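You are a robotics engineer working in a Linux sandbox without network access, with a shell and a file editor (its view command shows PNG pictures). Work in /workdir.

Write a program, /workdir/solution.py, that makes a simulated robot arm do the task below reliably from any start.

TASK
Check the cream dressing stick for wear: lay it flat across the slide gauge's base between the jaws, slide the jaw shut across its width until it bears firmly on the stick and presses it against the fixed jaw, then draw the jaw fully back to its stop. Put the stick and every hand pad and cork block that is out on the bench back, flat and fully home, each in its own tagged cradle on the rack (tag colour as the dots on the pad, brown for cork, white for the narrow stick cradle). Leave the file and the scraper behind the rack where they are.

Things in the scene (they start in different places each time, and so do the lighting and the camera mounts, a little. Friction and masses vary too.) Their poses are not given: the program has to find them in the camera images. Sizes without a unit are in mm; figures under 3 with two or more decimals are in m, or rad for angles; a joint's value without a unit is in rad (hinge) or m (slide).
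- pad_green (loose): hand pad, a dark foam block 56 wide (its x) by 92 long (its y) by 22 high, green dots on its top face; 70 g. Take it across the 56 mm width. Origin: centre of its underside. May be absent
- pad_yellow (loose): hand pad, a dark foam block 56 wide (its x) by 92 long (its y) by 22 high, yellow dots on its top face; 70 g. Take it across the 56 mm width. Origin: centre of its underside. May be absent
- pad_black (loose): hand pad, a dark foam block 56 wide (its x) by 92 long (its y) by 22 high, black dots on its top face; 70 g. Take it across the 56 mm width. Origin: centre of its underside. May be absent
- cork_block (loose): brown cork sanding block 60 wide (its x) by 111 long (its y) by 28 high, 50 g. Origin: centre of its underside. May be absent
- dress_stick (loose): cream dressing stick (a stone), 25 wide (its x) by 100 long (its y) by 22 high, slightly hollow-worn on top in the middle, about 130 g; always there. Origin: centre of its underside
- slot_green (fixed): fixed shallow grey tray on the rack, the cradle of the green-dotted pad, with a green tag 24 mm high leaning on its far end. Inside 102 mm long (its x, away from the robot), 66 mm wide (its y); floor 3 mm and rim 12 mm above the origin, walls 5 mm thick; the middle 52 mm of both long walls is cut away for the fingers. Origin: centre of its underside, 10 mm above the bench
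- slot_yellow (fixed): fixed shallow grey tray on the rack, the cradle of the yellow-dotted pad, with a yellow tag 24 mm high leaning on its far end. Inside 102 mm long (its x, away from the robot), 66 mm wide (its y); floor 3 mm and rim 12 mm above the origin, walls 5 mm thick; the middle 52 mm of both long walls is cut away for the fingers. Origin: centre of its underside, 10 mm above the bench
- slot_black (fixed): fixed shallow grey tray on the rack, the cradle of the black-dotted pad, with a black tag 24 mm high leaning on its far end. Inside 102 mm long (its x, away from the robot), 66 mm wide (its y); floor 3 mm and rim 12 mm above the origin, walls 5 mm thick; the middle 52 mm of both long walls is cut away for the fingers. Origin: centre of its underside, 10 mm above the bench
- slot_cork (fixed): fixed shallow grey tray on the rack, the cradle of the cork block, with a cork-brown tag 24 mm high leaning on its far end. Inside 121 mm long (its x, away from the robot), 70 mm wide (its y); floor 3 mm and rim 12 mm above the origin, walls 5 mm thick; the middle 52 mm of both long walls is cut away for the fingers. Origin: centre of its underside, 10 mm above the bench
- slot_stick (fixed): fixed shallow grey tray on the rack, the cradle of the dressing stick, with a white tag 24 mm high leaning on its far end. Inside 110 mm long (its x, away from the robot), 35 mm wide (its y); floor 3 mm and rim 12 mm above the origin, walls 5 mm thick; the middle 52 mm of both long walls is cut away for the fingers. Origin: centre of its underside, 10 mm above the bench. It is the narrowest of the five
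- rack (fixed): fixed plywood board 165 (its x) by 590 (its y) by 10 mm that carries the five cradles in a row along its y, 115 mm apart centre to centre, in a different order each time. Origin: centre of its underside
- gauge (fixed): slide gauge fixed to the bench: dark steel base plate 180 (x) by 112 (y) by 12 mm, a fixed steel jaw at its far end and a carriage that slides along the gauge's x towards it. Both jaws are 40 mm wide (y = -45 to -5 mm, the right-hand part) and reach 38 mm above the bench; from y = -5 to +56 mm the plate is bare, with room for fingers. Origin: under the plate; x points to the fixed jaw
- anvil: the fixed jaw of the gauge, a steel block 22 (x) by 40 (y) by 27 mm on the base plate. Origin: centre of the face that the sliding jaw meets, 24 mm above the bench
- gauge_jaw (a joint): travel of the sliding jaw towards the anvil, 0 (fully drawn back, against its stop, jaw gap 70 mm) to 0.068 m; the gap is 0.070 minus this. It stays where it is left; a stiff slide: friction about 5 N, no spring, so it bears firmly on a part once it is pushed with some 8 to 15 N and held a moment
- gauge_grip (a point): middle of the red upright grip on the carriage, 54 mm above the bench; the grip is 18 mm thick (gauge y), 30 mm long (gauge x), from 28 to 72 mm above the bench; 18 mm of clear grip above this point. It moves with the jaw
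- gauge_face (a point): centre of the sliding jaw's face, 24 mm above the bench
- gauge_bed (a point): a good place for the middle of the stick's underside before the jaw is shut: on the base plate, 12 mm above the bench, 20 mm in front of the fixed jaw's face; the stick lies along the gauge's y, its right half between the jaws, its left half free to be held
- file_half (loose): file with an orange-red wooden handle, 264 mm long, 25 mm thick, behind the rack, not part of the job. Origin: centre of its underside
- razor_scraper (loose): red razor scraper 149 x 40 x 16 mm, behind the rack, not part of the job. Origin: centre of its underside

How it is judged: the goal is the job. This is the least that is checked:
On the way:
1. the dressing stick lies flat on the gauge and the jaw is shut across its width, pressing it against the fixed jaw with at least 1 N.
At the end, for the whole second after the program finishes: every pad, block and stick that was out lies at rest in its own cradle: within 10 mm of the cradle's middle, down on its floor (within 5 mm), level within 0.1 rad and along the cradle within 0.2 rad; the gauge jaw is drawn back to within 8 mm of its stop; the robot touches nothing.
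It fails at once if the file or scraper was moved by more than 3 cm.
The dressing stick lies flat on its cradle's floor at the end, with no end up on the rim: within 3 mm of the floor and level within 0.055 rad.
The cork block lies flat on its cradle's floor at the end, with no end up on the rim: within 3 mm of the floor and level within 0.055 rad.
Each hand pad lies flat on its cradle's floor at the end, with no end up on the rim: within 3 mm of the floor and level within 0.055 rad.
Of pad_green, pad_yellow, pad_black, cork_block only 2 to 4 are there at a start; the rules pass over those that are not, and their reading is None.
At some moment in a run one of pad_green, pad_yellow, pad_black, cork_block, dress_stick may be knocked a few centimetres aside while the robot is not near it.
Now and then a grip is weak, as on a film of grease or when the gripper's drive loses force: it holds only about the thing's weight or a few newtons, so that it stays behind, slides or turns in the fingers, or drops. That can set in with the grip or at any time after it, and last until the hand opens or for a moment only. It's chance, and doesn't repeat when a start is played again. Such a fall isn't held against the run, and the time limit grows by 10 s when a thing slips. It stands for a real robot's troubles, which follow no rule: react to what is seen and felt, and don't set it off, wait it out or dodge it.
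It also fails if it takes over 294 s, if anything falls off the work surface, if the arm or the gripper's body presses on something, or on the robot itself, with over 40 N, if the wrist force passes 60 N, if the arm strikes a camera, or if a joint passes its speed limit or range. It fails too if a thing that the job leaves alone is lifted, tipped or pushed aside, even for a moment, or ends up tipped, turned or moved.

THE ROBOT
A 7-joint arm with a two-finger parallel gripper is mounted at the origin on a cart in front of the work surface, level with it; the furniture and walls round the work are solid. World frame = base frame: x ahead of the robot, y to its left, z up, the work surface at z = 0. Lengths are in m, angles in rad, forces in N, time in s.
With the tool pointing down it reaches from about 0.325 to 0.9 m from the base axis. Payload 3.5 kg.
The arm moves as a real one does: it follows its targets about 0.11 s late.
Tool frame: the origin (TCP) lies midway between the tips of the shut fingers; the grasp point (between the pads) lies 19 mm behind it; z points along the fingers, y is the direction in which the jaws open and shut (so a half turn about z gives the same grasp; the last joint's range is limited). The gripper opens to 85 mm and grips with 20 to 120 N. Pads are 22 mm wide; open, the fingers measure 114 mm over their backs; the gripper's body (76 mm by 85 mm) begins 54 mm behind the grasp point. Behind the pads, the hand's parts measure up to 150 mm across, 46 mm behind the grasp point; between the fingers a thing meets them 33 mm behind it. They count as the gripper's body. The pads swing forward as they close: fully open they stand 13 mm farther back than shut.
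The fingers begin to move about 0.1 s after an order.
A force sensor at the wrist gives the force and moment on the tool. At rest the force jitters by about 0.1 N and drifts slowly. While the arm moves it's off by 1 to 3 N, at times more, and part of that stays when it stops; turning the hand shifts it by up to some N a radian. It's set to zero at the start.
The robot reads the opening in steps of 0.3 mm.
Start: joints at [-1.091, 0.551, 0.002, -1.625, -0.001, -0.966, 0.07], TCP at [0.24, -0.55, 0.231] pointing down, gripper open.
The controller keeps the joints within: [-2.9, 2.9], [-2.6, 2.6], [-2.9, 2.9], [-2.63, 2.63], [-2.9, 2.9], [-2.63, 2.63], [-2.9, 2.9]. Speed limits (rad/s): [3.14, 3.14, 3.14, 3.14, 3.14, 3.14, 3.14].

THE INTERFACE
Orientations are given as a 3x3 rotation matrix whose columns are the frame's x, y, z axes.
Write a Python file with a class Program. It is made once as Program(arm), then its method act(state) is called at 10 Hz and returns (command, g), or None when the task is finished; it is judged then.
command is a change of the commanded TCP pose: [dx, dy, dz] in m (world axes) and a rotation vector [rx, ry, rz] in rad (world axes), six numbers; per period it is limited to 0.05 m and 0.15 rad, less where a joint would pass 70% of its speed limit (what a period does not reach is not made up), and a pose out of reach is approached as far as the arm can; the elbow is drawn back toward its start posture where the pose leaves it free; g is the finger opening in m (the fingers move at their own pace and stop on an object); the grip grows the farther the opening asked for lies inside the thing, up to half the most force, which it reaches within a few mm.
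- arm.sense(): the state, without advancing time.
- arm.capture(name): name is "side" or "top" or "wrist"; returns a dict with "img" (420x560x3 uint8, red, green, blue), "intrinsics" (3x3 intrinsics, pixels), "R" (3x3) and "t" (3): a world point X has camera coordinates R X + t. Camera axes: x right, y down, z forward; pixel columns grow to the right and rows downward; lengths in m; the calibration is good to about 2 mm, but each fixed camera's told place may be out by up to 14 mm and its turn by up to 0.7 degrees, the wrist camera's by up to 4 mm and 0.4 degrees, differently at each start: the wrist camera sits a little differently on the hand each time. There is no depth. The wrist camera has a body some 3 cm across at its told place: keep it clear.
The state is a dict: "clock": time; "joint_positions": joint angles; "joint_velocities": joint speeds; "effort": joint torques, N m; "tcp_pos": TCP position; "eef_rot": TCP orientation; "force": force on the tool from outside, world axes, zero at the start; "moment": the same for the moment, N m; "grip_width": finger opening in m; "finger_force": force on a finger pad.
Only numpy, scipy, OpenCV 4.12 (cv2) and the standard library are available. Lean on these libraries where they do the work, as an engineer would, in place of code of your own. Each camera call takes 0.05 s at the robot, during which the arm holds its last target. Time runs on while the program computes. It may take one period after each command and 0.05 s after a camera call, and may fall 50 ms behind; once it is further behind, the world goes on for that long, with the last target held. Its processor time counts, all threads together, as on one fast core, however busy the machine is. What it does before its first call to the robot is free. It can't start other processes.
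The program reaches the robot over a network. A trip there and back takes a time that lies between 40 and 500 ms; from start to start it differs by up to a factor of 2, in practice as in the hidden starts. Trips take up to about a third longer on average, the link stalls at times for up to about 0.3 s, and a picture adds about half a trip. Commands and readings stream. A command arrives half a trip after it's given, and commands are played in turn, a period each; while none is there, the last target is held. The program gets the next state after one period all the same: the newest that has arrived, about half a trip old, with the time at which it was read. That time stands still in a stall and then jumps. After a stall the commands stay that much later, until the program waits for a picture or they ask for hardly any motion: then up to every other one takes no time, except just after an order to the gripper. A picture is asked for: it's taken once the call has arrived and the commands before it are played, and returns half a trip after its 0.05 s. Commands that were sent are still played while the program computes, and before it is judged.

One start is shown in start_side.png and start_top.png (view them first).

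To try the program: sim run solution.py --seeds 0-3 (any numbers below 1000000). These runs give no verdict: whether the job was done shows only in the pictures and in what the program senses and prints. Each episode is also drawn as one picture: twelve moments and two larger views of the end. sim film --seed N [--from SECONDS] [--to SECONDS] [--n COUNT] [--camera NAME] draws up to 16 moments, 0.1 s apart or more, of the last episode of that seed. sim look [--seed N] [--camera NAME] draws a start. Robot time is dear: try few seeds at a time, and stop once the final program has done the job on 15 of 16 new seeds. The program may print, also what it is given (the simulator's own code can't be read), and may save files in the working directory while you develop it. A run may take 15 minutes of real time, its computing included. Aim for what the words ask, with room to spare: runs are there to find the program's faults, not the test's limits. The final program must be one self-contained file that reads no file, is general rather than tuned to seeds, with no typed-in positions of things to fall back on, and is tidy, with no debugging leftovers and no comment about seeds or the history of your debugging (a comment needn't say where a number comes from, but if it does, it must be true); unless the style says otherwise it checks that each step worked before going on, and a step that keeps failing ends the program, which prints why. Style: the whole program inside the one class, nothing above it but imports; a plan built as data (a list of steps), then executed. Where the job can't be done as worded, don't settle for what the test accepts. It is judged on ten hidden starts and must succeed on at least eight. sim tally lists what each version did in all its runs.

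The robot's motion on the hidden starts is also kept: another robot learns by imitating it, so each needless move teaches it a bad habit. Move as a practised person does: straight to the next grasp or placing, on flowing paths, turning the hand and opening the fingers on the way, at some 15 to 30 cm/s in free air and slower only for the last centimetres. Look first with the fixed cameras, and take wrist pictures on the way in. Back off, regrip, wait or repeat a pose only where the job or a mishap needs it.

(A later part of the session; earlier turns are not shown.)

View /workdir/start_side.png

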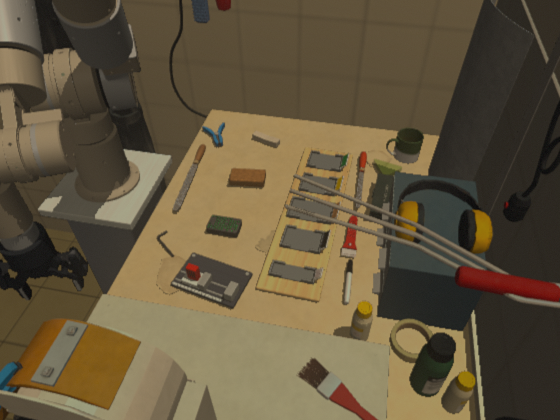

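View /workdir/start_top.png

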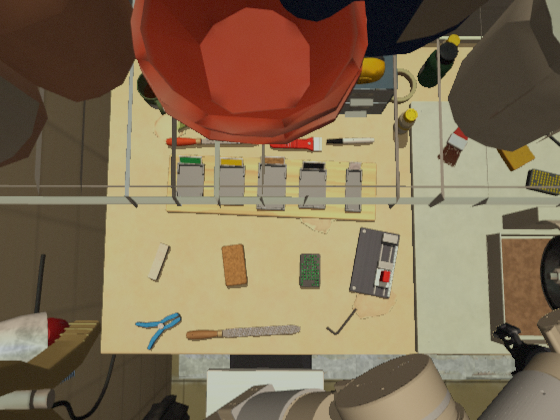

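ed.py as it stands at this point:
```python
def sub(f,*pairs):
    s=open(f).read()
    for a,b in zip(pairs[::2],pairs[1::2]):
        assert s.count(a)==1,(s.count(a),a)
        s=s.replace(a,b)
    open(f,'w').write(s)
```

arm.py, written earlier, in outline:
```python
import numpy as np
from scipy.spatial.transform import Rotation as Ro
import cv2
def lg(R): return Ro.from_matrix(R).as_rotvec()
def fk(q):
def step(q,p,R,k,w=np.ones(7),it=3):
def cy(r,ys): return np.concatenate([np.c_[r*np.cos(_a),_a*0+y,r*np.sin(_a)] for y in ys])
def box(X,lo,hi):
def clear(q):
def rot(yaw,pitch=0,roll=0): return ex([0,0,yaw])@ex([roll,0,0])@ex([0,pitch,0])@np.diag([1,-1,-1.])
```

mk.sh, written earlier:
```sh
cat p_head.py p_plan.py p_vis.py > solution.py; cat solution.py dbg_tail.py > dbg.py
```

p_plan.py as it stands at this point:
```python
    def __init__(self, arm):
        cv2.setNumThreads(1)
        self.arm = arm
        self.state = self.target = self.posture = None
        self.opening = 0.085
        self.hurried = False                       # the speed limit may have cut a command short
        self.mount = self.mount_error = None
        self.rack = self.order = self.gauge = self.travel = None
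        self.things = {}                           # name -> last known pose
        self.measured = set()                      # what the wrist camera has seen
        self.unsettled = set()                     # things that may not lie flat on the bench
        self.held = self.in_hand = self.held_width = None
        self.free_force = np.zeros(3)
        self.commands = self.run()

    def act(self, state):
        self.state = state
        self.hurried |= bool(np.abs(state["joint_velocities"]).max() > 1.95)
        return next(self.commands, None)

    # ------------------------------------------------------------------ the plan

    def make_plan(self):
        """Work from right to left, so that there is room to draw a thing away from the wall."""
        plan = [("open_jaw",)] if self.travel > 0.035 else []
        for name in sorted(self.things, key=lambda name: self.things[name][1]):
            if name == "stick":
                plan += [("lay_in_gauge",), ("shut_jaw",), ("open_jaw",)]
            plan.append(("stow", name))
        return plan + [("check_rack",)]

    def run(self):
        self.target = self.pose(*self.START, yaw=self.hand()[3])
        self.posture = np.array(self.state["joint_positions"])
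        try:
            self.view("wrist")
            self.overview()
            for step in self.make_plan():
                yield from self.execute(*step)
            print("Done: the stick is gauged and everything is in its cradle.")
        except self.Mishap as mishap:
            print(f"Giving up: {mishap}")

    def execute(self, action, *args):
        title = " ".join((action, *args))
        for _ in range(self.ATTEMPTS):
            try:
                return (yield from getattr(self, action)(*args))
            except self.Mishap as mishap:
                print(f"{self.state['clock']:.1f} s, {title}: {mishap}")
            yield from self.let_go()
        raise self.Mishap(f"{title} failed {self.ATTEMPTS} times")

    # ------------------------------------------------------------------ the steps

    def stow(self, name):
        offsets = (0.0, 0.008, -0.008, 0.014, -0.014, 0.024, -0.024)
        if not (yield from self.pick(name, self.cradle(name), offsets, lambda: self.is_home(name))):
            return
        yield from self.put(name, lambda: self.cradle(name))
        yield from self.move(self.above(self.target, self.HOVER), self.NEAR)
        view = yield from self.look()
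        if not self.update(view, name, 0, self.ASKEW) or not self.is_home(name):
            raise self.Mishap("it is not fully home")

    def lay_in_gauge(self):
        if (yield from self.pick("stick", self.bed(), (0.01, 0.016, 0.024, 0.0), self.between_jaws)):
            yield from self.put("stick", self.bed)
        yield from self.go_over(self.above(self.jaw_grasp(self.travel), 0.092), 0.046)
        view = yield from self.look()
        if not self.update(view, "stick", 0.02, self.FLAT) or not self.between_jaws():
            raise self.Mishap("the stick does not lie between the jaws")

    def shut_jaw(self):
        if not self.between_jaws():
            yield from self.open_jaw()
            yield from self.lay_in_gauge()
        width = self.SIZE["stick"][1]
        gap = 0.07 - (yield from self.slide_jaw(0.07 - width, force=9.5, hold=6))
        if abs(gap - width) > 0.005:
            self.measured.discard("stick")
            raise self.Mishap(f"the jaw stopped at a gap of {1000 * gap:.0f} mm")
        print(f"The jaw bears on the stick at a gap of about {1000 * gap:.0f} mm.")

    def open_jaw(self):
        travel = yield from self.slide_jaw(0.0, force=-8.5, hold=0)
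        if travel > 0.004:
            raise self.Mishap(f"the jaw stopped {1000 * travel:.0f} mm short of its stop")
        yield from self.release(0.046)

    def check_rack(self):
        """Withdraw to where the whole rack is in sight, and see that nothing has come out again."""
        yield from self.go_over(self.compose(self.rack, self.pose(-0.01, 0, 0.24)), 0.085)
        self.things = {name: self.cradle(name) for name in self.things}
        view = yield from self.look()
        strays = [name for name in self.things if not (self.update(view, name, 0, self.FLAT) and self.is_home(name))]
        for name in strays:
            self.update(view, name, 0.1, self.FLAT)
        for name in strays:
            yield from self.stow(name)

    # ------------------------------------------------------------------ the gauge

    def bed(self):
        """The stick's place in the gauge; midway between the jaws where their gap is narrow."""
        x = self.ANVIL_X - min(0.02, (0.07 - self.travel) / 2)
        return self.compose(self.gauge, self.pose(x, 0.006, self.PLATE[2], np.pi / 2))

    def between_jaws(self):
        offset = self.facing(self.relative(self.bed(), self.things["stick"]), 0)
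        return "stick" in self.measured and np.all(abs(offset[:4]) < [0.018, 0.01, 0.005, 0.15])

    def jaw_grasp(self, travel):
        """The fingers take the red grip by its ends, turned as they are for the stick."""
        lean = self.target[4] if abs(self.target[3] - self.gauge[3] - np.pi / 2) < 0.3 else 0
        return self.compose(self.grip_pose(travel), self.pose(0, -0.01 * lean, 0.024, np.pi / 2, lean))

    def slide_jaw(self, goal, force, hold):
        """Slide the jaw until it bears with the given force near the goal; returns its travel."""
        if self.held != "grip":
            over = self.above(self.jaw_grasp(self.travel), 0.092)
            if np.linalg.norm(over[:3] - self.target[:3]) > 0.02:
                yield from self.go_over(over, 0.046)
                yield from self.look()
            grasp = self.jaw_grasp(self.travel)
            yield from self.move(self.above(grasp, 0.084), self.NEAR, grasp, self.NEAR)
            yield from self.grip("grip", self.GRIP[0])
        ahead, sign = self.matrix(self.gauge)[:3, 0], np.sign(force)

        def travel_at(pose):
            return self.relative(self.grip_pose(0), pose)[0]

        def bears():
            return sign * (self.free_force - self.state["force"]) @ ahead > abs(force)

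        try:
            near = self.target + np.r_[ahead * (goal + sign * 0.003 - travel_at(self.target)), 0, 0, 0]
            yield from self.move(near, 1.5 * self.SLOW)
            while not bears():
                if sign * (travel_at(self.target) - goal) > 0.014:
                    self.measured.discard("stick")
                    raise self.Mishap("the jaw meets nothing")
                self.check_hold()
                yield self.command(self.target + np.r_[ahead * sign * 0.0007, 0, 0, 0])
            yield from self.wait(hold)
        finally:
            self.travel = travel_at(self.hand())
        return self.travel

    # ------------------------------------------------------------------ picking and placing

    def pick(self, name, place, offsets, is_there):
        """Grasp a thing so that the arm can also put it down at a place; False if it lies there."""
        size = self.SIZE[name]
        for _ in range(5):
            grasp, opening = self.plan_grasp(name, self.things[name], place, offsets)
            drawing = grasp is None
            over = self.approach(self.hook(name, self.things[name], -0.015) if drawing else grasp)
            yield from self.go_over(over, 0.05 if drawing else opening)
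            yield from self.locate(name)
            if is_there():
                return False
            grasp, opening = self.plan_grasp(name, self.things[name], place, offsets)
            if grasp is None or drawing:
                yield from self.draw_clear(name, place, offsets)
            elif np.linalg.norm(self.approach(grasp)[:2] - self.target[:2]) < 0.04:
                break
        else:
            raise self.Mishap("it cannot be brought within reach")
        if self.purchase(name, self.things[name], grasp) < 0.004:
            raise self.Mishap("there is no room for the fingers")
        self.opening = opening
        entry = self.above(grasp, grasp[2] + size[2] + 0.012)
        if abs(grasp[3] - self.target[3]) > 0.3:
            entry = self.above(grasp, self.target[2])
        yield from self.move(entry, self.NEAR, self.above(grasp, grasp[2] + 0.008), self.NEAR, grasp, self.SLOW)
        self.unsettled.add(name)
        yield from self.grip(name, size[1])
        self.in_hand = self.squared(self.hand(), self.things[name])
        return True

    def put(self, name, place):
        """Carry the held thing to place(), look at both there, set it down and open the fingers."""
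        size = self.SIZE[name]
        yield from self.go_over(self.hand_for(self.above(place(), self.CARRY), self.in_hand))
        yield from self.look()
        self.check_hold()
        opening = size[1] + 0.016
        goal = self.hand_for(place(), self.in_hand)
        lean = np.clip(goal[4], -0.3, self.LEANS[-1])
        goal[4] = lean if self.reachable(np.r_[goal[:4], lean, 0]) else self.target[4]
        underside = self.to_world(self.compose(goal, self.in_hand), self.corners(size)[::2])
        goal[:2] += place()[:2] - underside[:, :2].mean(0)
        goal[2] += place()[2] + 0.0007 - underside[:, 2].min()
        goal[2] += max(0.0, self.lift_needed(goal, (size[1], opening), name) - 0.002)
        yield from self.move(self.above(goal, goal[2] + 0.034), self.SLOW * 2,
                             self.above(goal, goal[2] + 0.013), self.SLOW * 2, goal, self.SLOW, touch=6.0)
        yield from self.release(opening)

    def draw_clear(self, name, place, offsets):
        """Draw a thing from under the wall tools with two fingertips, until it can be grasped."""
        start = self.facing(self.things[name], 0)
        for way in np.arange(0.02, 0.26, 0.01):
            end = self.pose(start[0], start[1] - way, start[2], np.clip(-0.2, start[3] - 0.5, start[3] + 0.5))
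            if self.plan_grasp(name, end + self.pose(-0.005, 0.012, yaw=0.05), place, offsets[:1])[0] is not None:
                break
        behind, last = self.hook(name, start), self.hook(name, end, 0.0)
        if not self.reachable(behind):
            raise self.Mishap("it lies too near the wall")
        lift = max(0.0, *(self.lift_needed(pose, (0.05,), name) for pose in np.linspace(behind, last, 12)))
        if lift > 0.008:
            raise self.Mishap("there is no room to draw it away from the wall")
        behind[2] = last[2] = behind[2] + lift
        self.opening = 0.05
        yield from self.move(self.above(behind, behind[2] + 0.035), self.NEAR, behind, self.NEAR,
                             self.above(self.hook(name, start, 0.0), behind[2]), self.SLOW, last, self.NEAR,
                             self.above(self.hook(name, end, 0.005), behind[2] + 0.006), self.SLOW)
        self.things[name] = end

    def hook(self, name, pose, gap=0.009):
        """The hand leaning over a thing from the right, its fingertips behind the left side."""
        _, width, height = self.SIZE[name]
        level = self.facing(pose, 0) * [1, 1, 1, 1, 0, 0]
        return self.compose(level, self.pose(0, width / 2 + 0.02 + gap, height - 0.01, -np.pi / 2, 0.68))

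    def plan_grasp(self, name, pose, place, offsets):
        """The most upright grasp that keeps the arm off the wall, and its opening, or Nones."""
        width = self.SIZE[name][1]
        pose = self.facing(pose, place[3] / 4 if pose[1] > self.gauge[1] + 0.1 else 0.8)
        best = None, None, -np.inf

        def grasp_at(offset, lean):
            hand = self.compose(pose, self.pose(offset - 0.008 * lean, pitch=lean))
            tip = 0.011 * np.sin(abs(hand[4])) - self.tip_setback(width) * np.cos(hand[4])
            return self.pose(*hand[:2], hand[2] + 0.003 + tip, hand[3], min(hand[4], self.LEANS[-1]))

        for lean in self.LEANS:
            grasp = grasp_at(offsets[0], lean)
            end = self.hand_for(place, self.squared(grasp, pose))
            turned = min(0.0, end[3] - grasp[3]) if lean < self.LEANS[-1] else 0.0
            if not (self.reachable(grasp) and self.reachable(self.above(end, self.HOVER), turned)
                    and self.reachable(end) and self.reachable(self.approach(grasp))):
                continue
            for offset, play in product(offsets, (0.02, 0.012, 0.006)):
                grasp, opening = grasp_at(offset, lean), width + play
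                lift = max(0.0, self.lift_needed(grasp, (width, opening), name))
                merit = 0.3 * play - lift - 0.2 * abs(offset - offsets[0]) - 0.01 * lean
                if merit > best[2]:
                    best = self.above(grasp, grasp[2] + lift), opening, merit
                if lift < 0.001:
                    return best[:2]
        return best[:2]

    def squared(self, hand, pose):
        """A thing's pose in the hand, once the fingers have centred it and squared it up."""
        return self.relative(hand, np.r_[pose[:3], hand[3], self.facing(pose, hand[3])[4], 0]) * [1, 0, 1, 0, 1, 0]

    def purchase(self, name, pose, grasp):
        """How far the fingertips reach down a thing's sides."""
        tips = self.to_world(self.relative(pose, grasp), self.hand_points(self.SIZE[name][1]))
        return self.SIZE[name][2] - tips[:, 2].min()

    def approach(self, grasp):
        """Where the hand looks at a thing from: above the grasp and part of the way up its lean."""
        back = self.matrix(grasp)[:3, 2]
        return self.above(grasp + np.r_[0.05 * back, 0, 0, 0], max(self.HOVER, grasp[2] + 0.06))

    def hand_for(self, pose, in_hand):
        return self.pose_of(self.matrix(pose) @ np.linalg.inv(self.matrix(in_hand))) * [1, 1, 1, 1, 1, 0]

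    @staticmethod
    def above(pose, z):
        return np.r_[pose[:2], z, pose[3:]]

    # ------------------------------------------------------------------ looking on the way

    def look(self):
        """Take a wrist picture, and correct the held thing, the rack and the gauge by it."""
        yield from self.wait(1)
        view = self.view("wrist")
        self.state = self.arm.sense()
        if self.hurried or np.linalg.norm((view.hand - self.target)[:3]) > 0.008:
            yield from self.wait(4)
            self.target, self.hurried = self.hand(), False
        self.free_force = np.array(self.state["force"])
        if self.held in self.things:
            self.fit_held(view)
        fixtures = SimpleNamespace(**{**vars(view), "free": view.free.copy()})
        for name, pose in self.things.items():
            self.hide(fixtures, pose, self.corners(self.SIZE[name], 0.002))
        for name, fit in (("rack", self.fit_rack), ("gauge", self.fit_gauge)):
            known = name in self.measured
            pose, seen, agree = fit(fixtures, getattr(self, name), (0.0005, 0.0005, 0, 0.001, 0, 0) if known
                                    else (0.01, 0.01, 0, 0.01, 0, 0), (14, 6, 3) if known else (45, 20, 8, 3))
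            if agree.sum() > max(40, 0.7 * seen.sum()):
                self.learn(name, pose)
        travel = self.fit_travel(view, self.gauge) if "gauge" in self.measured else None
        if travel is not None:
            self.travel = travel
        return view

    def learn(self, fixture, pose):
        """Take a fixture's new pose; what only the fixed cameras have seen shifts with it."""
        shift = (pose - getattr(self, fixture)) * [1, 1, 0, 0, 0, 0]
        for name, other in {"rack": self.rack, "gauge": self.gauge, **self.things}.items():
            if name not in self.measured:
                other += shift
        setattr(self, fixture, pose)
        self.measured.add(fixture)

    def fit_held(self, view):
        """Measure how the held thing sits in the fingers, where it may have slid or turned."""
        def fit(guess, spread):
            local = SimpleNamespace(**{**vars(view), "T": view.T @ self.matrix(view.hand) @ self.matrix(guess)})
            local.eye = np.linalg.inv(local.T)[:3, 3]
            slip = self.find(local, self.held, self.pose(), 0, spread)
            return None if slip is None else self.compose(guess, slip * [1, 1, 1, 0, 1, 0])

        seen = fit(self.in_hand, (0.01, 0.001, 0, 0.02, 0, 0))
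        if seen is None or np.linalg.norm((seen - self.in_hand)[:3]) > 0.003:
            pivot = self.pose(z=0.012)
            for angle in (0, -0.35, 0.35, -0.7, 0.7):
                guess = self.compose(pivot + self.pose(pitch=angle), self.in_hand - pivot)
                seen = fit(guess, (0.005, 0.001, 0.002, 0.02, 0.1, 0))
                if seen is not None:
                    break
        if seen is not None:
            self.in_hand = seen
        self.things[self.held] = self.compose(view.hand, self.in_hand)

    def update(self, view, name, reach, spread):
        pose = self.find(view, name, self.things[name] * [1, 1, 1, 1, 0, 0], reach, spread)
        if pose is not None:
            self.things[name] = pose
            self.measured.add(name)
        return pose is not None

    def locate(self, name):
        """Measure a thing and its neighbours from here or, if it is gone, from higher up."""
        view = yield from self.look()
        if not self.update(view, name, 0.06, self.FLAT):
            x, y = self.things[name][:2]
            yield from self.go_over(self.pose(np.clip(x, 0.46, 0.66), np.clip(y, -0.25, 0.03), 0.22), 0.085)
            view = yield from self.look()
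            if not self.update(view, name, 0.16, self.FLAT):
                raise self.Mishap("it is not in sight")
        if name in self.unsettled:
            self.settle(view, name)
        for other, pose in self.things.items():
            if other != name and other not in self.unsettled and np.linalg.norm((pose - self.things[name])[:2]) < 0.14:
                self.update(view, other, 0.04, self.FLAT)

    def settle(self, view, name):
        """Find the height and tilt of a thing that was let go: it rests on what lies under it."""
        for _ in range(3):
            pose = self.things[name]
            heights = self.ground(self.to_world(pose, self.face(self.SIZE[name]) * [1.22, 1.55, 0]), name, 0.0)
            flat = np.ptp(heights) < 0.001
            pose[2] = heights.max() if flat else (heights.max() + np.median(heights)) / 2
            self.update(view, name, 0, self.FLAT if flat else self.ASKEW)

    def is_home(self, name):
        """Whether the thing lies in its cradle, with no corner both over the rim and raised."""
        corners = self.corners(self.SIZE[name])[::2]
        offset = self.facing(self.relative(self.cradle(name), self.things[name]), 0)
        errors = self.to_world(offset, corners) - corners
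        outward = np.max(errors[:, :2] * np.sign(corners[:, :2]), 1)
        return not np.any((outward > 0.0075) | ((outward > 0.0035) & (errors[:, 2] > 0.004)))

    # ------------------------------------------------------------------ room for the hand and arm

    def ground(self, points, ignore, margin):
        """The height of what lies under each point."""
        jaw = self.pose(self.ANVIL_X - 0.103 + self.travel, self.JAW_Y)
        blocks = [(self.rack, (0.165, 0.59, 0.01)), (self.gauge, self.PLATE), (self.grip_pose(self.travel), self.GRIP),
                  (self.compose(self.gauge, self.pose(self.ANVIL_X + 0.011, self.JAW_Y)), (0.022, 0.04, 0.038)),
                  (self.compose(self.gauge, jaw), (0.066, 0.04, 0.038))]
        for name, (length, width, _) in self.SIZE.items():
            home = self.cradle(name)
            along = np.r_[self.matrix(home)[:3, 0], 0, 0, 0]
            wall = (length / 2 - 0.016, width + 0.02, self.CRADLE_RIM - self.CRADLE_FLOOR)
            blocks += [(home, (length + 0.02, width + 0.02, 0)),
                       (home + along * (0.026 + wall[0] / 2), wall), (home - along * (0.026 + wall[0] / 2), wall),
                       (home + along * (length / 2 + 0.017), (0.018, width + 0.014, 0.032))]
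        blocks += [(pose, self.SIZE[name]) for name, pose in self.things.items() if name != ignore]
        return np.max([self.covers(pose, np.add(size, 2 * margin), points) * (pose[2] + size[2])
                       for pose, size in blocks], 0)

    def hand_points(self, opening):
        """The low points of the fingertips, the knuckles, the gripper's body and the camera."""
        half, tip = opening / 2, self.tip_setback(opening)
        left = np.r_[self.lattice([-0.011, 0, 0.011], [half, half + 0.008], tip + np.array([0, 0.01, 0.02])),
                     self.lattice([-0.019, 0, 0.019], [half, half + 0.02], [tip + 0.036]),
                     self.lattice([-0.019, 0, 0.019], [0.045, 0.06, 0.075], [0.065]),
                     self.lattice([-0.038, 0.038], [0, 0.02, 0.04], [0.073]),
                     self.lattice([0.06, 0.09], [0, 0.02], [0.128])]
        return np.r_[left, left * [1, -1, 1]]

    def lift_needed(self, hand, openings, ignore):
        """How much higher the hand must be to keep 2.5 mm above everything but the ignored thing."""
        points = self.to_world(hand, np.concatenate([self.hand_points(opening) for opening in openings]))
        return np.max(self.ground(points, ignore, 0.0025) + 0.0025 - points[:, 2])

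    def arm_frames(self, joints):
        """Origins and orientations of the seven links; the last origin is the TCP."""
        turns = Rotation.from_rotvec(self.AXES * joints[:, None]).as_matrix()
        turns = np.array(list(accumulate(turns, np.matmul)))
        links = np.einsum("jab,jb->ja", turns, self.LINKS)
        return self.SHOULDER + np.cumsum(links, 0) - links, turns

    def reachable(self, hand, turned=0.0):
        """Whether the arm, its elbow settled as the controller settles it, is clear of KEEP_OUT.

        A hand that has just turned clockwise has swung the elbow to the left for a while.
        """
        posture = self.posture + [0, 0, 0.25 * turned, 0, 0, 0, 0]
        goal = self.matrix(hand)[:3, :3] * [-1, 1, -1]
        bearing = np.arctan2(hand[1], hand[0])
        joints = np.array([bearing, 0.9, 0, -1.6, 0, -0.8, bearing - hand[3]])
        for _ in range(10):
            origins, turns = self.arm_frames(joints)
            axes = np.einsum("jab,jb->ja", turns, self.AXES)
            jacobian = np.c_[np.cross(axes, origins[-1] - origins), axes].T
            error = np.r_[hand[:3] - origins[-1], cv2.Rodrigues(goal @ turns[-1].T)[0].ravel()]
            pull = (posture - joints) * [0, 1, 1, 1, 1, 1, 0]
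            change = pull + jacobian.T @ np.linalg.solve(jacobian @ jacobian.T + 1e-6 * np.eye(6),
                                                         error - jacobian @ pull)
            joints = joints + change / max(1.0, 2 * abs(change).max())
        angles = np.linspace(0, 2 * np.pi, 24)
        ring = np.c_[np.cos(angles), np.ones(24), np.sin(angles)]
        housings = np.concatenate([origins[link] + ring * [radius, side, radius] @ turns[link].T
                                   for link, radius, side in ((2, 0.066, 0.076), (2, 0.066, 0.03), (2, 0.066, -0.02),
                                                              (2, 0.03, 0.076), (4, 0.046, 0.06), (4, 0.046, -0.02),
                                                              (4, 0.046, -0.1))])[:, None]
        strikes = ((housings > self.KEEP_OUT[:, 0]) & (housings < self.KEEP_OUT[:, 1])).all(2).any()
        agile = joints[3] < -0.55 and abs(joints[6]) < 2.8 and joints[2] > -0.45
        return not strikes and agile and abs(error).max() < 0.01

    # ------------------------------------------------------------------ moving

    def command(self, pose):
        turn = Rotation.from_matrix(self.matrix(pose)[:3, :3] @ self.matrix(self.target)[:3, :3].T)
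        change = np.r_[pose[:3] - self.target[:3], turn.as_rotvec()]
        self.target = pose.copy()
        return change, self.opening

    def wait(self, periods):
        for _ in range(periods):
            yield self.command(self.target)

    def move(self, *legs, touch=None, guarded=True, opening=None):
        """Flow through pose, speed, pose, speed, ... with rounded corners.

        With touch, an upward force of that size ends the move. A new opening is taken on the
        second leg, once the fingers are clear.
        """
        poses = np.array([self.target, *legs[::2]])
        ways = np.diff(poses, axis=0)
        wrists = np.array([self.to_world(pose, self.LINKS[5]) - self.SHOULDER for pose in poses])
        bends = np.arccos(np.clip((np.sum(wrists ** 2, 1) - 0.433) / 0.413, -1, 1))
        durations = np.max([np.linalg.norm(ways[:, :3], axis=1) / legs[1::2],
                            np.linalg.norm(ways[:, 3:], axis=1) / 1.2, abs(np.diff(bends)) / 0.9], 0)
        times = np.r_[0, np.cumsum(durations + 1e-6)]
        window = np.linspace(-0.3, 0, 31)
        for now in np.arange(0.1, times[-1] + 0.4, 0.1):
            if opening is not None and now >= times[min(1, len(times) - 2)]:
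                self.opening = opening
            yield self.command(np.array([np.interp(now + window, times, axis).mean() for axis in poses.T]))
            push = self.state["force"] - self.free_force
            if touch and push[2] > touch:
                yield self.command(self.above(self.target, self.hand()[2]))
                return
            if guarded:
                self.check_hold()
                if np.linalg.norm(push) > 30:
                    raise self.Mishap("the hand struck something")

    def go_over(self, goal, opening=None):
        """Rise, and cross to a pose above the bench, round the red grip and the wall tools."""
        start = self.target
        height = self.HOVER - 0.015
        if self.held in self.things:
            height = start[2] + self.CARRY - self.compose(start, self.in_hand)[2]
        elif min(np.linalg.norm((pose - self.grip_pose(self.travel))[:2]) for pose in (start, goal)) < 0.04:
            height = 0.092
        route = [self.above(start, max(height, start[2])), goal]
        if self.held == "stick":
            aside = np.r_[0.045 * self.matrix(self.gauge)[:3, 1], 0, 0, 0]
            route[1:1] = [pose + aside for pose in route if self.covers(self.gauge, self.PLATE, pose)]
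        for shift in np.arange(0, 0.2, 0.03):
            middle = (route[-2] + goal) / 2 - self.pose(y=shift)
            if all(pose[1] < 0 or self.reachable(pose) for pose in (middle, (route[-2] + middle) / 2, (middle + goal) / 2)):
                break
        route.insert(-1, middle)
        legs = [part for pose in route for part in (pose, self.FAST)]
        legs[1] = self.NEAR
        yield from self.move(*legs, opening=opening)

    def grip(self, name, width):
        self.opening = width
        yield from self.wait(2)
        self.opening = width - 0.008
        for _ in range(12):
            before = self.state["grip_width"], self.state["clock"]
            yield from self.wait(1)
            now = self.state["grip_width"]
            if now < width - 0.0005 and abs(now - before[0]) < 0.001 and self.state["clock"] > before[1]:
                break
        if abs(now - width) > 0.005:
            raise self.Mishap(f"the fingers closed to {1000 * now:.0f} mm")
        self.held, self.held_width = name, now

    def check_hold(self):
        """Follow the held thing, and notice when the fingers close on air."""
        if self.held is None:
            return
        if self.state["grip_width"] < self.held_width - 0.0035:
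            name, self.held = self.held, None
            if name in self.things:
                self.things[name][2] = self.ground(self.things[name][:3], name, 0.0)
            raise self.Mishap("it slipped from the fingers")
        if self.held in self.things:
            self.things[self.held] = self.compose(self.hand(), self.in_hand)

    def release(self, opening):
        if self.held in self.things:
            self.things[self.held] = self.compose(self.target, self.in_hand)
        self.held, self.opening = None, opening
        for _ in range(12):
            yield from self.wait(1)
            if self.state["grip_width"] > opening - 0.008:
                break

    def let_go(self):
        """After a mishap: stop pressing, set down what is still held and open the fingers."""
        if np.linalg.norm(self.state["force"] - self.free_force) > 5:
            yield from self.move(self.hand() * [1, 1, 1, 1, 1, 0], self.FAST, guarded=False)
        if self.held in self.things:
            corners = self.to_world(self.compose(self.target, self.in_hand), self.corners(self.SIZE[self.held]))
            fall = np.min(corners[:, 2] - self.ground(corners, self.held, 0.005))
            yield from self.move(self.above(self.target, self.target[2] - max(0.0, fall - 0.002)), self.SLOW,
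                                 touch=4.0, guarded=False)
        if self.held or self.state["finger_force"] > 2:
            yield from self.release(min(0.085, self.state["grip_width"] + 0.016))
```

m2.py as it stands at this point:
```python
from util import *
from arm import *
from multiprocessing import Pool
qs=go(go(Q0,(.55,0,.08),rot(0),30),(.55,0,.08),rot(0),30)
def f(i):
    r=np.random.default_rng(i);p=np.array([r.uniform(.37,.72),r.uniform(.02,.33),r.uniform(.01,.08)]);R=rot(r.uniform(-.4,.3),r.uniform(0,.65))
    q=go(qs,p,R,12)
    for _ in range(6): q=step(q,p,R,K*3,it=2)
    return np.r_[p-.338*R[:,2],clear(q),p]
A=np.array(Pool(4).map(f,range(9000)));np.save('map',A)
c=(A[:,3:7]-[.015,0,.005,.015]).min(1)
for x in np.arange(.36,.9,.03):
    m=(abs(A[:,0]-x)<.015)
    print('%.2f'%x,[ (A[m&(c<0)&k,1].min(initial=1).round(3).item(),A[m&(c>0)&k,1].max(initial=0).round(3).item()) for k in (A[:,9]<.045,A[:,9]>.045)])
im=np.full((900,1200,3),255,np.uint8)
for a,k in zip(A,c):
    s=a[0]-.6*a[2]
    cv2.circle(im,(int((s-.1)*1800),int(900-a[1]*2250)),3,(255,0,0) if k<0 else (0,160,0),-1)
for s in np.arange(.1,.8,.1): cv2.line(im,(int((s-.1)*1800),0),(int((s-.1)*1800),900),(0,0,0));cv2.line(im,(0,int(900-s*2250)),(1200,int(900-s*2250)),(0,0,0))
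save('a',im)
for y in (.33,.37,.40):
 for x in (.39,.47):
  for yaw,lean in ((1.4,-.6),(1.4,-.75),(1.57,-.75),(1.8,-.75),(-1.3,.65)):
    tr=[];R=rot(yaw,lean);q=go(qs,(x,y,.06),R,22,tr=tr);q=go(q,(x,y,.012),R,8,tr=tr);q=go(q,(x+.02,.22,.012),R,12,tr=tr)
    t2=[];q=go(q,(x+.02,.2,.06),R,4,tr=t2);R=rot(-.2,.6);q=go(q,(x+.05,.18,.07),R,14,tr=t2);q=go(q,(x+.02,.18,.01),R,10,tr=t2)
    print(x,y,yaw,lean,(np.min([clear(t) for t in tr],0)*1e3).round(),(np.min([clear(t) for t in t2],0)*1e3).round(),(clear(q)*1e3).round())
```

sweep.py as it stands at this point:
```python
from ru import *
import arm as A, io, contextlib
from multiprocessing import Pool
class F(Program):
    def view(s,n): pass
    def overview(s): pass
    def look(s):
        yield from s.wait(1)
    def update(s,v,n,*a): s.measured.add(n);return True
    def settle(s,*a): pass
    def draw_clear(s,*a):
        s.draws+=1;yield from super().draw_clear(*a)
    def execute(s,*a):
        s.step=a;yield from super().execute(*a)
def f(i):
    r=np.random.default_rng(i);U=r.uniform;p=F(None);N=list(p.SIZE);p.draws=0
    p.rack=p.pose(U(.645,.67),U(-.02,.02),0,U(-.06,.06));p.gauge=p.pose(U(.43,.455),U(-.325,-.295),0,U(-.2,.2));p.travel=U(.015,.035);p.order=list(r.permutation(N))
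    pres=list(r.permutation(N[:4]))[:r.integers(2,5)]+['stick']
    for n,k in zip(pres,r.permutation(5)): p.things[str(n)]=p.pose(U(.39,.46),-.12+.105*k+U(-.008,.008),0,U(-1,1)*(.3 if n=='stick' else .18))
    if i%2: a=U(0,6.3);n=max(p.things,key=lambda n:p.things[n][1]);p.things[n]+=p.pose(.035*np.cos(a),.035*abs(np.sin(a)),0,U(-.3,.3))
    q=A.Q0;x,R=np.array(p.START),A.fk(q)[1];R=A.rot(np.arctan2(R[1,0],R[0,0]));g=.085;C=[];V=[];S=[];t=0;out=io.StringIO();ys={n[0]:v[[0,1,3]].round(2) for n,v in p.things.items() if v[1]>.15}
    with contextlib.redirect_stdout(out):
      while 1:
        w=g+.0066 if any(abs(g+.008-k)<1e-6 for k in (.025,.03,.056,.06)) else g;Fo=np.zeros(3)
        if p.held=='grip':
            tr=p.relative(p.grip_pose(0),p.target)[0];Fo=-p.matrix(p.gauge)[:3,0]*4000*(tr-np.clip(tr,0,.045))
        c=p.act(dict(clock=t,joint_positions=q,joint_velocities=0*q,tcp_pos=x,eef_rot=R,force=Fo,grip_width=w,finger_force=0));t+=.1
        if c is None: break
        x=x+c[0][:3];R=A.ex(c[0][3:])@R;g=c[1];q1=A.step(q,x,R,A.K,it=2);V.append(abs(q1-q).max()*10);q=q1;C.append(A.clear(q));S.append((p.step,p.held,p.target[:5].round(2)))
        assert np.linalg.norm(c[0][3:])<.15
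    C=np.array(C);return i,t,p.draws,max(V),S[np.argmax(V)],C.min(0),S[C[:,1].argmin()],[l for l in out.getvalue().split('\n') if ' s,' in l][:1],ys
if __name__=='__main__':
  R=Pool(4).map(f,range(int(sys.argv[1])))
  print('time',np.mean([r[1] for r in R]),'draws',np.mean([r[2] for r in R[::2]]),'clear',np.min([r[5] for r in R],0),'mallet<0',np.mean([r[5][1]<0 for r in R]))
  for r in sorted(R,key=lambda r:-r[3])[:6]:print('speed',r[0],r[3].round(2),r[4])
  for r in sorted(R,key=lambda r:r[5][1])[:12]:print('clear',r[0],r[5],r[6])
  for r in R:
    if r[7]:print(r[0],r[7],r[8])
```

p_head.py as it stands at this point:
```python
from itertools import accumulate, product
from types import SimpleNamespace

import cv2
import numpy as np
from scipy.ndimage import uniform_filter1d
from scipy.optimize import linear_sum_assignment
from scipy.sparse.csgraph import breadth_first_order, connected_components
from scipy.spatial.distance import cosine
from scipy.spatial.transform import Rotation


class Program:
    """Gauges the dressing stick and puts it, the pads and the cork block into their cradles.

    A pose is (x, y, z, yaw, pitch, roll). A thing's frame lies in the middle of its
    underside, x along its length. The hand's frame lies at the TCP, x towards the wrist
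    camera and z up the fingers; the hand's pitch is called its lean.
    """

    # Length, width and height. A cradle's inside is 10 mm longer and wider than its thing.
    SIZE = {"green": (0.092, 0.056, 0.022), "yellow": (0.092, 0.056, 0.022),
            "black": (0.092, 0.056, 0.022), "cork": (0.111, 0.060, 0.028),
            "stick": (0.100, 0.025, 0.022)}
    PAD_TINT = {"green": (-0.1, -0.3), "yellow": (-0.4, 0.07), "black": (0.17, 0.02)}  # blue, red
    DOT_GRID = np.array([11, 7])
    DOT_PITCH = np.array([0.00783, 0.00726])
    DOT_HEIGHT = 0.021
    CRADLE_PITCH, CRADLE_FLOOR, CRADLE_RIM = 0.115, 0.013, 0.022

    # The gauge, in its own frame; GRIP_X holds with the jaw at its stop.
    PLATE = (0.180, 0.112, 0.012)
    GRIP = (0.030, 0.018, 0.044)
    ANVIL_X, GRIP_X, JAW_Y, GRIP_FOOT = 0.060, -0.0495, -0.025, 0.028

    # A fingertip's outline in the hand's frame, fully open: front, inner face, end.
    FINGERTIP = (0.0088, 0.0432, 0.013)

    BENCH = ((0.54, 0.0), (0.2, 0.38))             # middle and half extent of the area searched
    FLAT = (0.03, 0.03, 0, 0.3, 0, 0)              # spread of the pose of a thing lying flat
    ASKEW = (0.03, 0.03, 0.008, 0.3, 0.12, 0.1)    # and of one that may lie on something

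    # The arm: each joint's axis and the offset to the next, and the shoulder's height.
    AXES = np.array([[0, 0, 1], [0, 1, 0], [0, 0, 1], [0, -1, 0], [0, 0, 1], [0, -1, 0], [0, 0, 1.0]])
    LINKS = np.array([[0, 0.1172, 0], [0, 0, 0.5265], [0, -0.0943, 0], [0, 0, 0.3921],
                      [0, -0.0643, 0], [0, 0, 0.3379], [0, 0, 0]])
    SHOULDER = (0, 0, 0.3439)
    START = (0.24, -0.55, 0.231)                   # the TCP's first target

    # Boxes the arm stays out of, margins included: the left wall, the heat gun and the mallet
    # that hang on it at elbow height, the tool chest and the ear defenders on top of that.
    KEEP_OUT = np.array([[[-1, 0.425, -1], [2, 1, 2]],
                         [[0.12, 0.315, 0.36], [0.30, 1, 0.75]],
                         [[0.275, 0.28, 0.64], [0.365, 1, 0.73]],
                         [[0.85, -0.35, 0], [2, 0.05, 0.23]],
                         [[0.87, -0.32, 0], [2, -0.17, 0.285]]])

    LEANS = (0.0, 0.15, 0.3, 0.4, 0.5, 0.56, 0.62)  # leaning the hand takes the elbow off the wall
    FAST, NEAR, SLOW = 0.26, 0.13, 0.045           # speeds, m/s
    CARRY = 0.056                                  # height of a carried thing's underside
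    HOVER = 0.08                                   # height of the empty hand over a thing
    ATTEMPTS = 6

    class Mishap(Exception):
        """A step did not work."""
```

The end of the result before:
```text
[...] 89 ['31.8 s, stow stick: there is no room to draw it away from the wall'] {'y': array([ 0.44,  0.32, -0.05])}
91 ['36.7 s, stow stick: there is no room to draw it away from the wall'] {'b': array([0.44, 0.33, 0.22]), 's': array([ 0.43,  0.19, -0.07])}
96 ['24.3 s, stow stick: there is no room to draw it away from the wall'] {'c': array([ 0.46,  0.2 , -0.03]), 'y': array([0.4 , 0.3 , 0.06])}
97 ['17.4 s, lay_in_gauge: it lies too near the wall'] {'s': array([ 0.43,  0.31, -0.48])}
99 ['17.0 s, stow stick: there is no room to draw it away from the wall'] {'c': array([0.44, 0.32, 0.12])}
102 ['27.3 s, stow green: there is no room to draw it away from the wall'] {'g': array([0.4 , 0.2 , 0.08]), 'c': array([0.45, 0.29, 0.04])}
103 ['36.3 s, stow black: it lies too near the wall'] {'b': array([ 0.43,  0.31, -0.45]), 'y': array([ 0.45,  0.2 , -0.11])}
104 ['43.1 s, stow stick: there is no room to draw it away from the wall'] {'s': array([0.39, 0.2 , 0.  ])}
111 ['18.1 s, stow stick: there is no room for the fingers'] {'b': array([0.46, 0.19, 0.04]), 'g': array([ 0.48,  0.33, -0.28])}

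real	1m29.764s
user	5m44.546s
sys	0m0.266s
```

```bash
cd /workdir; export OMP_NUM_THREADS=1; python3 - <<'E'
from ed import sub
def rep(f,a,b,t):
    s=open(f).read();i=s.index(a);j=s.index(b,i);open(f,'w').write(s[:i]+t+s[j:])
f='p_plan.py'
rep(f,"        for _ in range(5):\n            grasp, opening","        self.opening = opening\n        entry",'''        for _ in range(6):
            grasp, opening = self.plan_grasp(name, self.things[name], place, offsets, 0.006)
            drawing = grasp is None
            over = self.approach(self.hook(name, self.things[name], -0.015) if drawing else grasp)
            yield from self.go_over(over, self.HOOK_OPENING if drawing else opening)
            yield from self.locate(name)
            if is_there():
                return False
            if drawing:
                yield from self.draw_clear(name, place, offsets)
                continue
            grasp, opening = self.plan_grasp(name, self.things[name], place, offsets, 0.0, grasp[4])
            if grasp is not None and np.linalg.norm((self.approach(grasp) - self.target)[:3]) < 0.045:
                break
        else:
            raise self.Mishap("it cannot be brought within reach")
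''')
rep(f,"    def draw_clear","    def squared",'''    def draw_clear(self, name, place, offsets):
        """Draw a thing to the right with two fingertips, from under the wall tools or off a neighbour.

        The tips go behind its left side or, where there is no room for them, press on its top.
        """
        _, width, height = self.SIZE[name]
        start = self.facing(self.things[name], 0)
        for bite in (0.014, 0.011, 0.008, 0.0):
            behind = self.hook(name, start, 0.006, bite)
            if self.lift_needed(behind, (self.HOOK_OPENING,), name) < 0.001:
                break
        gap = 0.0 if bite else -width / 2
        first = self.hook(name, start, gap, bite)
        if self.rehearse([first]) < -0.02:
            raise self.Mishap("it lies too near the wall")
        for y in np.arange(min(start[1] - 0.03, 0.22), start[1] - 0.26, -0.015):
            end = self.pose(start[0], y, start[2], np.clip(-0.15, start[3] - 0.6, start[3] + 0.6) if bite else start[3])
            last = self.hook(name, end, gap, bite, end[3] if bite else None)
            away = last + self.pose(y=0.004, z=0.008)
            if self.plan_grasp(name, end, place, offsets[:1], 0.02, via=[first, last, away])[0] is not None:
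                break
        else:
            raise self.Mishap("there is no room to draw it clear")
        if bite:
            yield from self.move(self.above(behind, height + 0.03), self.NEAR, behind, self.NEAR,
                                 first, self.SLOW, last, self.NEAR, away, self.SLOW)
        else:
            yield from self.move(self.above(first, height + 0.02), self.NEAR, first + self.pose(z=0.003), self.SLOW)
            yield from self.move(first - self.pose(z=0.006), 0.005, touch=2.0)
            yield from self.move(self.above(last, self.target[2]), self.SLOW)
        self.things[name] = end

    def hook(self, name, pose, gap, bite=0.014, yaw=None):
        """The hand leaning over a thing from the right, its fingertips a gap behind the left side."""
        _, width, height = self.SIZE[name]
        pose = self.facing(pose, 0)
        yaw = max(pose[3], 0.05) if yaw is None else yaw
        side = (width / 2 + 0.033 * abs(np.sin(pose[3] - yaw))) / max(np.cos(pose[3] - yaw), 0.8)
        tip = self.pose(0, side + gap + bite * np.tan(self.HOOK_LEAN), height - bite, -np.pi / 2, self.HOOK_LEAN)
        tip = self.compose(self.pose(*pose[:3], yaw), tip)
        return self.compose(tip, self.pose(-0.011, 0, -self.tip_setback(self.HOOK_OPENING)))

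    def plan_grasp(self, name, pose, place, offsets, margin, least_lean=0.0, via=()):
        """The most upright grasp that suits both the thing and its place, and the opening for it.

        Nones if the thing has to be drawn clear first.
        """
        width = self.SIZE[name][1]
        pose = self.facing(pose, 0.8 if pose[1] < self.gauge[1] + 0.1 else -0.3)
        can_draw = pose[2] < 0.004 and pose[1] > self.gauge[1] + 0.15
        best = None, None, -np.inf

        def grasp_at(offset, lean):
            hand = self.compose(pose, self.pose(offset - 0.008 * lean, pitch=lean))
            tip = 0.011 * np.sin(abs(hand[4])) - self.tip_setback(width) * np.cos(hand[4])
            return self.pose(*hand[:2], hand[2] + 0.003 + tip, hand[3], min(hand[4], self.LEANS[-1]))

        for lean in sorted(self.LEANS, key=lambda lean: lean < least_lean - 0.02):
            grasp = grasp_at(offsets[0], lean)
            end = self.hand_for(place, self.squared(grasp, pose))
            room = self.rehearse([self.approach(grasp), grasp, self.above(grasp, self.CARRY),
                                  self.above(end, self.CARRY), end, self.above(end, self.HOVER)], via) - margin
            if room < (0.0 if can_draw else -0.025):
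                continue
            for offset, play in product(offsets, (0.02, 0.012, 0.006)):
                grasp = grasp_at(offset, lean)
                lift = max(0.0, self.lift_needed(grasp, (width, width + play), name))
                grasp[2] += lift
                merit = 0.3 * play - lift - 0.2 * abs(offset - offsets[0]) - 0.01 * lean + min(room, 0.0)
                if merit > best[2] and self.purchase(name, pose, grasp) > 0.006:
                    best = grasp, width + play, merit
                if lift < 0.001:
                    break
            if best[0] is not None and room >= 0:
                break
        if best[0] is None and not can_draw and not via:
            raise self.Mishap("there is no room to grasp it")
        return best[:2]

''')
rep(f,"    def reachable","    # ------------------------------------------------------------------ moving",'''    def rehearse(self, stops, via=(), all_the_way=False):
        """The arm's least distance from KEEP_OUT at the stops of a route from here; -1 if it cannot follow.

        The joints move as the controller moves them: as little as they can, with a slow pull
        towards the start posture. So where the elbow stands depends on the way the hand came.
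        """
        poses = np.array([self.hand(), *via, *stops])
        joints, room = np.array(self.state["joint_positions"]), np.inf
        for leg, duration in enumerate(self.durations(poses, self.FAST)):
            count = int(duration / 0.2) + 1
            spans = [duration / count] * count + [0.0 if all_the_way else 0.9]
            for pose, span in zip([*np.linspace(poses[leg], poses[leg + 1], count + 1)[1:], poses[leg + 1]], spans):
                origins, turns = self.arm_frames(joints)
                axes = np.einsum("jab,jb->ja", turns, self.AXES)
                jacobian = np.hstack([np.cross(axes, origins[-1] - origins), axes]).T
                turn = cv2.Rodrigues(self.matrix(pose)[:3, :3] * [-1, 1, -1] @ turns[-1].T)[0].ravel()
                pull = (self.posture - joints) * self.POSTURE_PULL * span
                error = np.concatenate([pose[:3] - origins[-1], turn]) - jacobian @ pull
                change = pull + jacobian.T @ np.linalg.solve(jacobian @ jacobian.T + 1e-6 * np.eye(6), error)
                joints += change
                if abs(change).max() > 1.7 * max(span, 0.15) or joints[3] > -0.55 or abs(joints[6]) > 2.8:
                    return -1.0
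                if all_the_way:
                    room = min(room, self.clearance(joints))
            if leg >= len(via):
                room = min(room, self.clearance(joints), self.clearance(joints - change))
            if room < -0.03 and not all_the_way:
                break
        return room

    def clearance(self, joints):
        origins, turns = self.arm_frames(joints)
        points = np.concatenate([origins[link] + rings @ turns[link].T for link, rings in self.housings])[:, None]
        gaps = np.maximum(self.KEEP_OUT[:, 0] - points, points - self.KEEP_OUT[:, 1])
        return np.min(np.linalg.norm(np.maximum(gaps, 0), axis=2) + np.minimum(gaps.max(2), 0))

''')
rep(f,"        ways = np.diff(poses","        window =","        times = np.r_[0, np.cumsum(self.durations(poses, legs[1::2]) + 1e-6)]\n")
rep(f,"        for shift in np.arange(0, 0.2","        legs = [part",'''        detours = []
        for shift in np.arange(0, 0.2, 0.04):
            middle = (route[-2] + goal) / 2 - self.pose(y=shift)
            detours.append((self.rehearse([*route[:-1], middle, goal], all_the_way=True) - 0.05 * shift, middle))
            if detours[-1][0] > -0.005:
                break
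        route.insert(-1, max(detours, key=lambda detour: detour[0])[1])
''')
sub(f,"    def move(self",'''    def durations(self, poses, speeds):
        """The time for each leg, within the hand's speed, its turning rate and the elbow's."""
        ways = np.diff(poses, axis=0)
        wrists = np.array([self.to_world(pose, self.LINKS[5]) - self.SHOULDER for pose in poses])
        upper, fore = self.LINKS[[1, 3], 2]
        bends = np.arccos(np.clip((np.sum(wrists ** 2, 1) - upper ** 2 - fore ** 2) / (2 * upper * fore), -1, 1))
        return np.max([np.linalg.norm(ways[:, :3], axis=1) / speeds, np.linalg.norm(ways[:, 3:], axis=1) / 1.2,
                       abs(np.diff(bends)) / 0.9], 0)

    def move(self''','''        lean = self.target[4] if abs(self.target[3] - self.gauge[3] - np.pi / 2) < 0.3 else 0
''','','self.pose(0, -0.01 * lean, 0.024, np.pi / 2, lean)','self.pose(z=0.024, yaw=np.pi / 2)',
'        self.commands = self.run()','''        angles = np.linspace(0, 2 * np.pi, 20, endpoint=False)
        ring = np.c_[np.cos(angles), np.ones(20), np.sin(angles)]
        self.housings = [(link, np.concatenate([ring * [radius, side, radius] for side in sides]))
                         for link, radius, sides in self.HOUSINGS]
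        self.commands = self.run()''')
sub('p_head.py','    START =','''    HOUSINGS = ((2, 0.066, (0.076, 0.04, 0.0)),    # elbow and wrist: link, radius, rings along it
                (4, 0.046, (0.06, -0.02, -0.1)))
    POSTURE_PULL = np.array([0.03, 0.07, 0.45, 0.84, 0.57, 0.38, -0.03])   # per second
    START =''','    FAST,','    HOOK_LEAN, HOOK_OPENING = 0.68, 0.05\n    FAST,','[[0.275, 0.28, 0.64], [0.365, 1, 0.73]]','[[0.275, 0.283, 0.645], [0.362, 1, 0.725]]')
E
sh mk.sh; sed -i 's/^        c=p.act(\(.*\));t+=.1/        t0=time.process_time();c=p.act(\1);t+=.1;p.cpu=max(getattr(p,"cpu",0),time.process_time()-t0)/; s/^import arm as A,/import time, arm as A,/; s/\[:1\],ys$/[:1],ys,p.cpu/; s/print(.time.,/print("cpu",np.percentile([r[9] for r in R],[50,100]),"time",/' sweep.py; time python3 sweep.py 120
```

```text
multiprocessing.pool.RemoteTraceback: 
"""
Traceback (most recent call last):
  File "/workdir/sweep.py", line 27, in f
    t0=time.process_time();c=p.act(dict(clock=t,joint_positions=q,joint_velocities=0*q,tcp_pos=x,eef_rot=R,force=Fo,grip_width=w,finger_force=0));t+=.1;p.cpu=max(getattr(p,"cpu",0),time.process_time()-t0)
                             ~~~~~^^^^^^^^^^^^^^^^^^^^^^^^^^^^^^^^^^^^^^^^^^^^^^^^^^^^^^^^^^^^^^^^^^^^^^^^^^^^^^^^^^^^^^^^^^^^^^^^^^^^^^^^^^^^^^^
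  File "/workdir/solution.py", line 93, in act
    return next(self.commands, None)
  File "/workdir/solution.py", line 113, in run
    yield from self.execute(*step)
  File "/workdir/sweep.py", line 14, in execute
    s.step=a;yield from super().execute(*a)
             ^^^^^^^^^^^^^^^^^^^^^^^^^^^^^^
  File "/workdir/solution.py", line 122, in execute
    return (yield from getattr(self, action)(*args))
            ^^^^^^^^^^^^^^^^^^^^^^^^^^^^^^^^^^^^^^^
  File "/workdir/solution.py", line 134, in stow
    yield from self.put(name, lambda: self.cradle(name))
  File "/workdir/solution.py", line 263, in put
    goal[4] = lean if self.reachable(np.r_[goal[:4], lean, 0]) else self.target[4]
                      ^^^^^^^^^^^^^^
AttributeError: 'F' object has no attribute 'reachable'
"""

The above exception was the direct cause of the following exception:

Traceback (most recent call last):
  File "/workdir/sweep.py", line 33, in <module>
    R=Pool(4).map(f,range(int(sys.argv[1])))
AttributeError: 'F' object has no attribute 'reachable'

real	0m2.571s
user	0m4.711s
sys	0m0.265s
```

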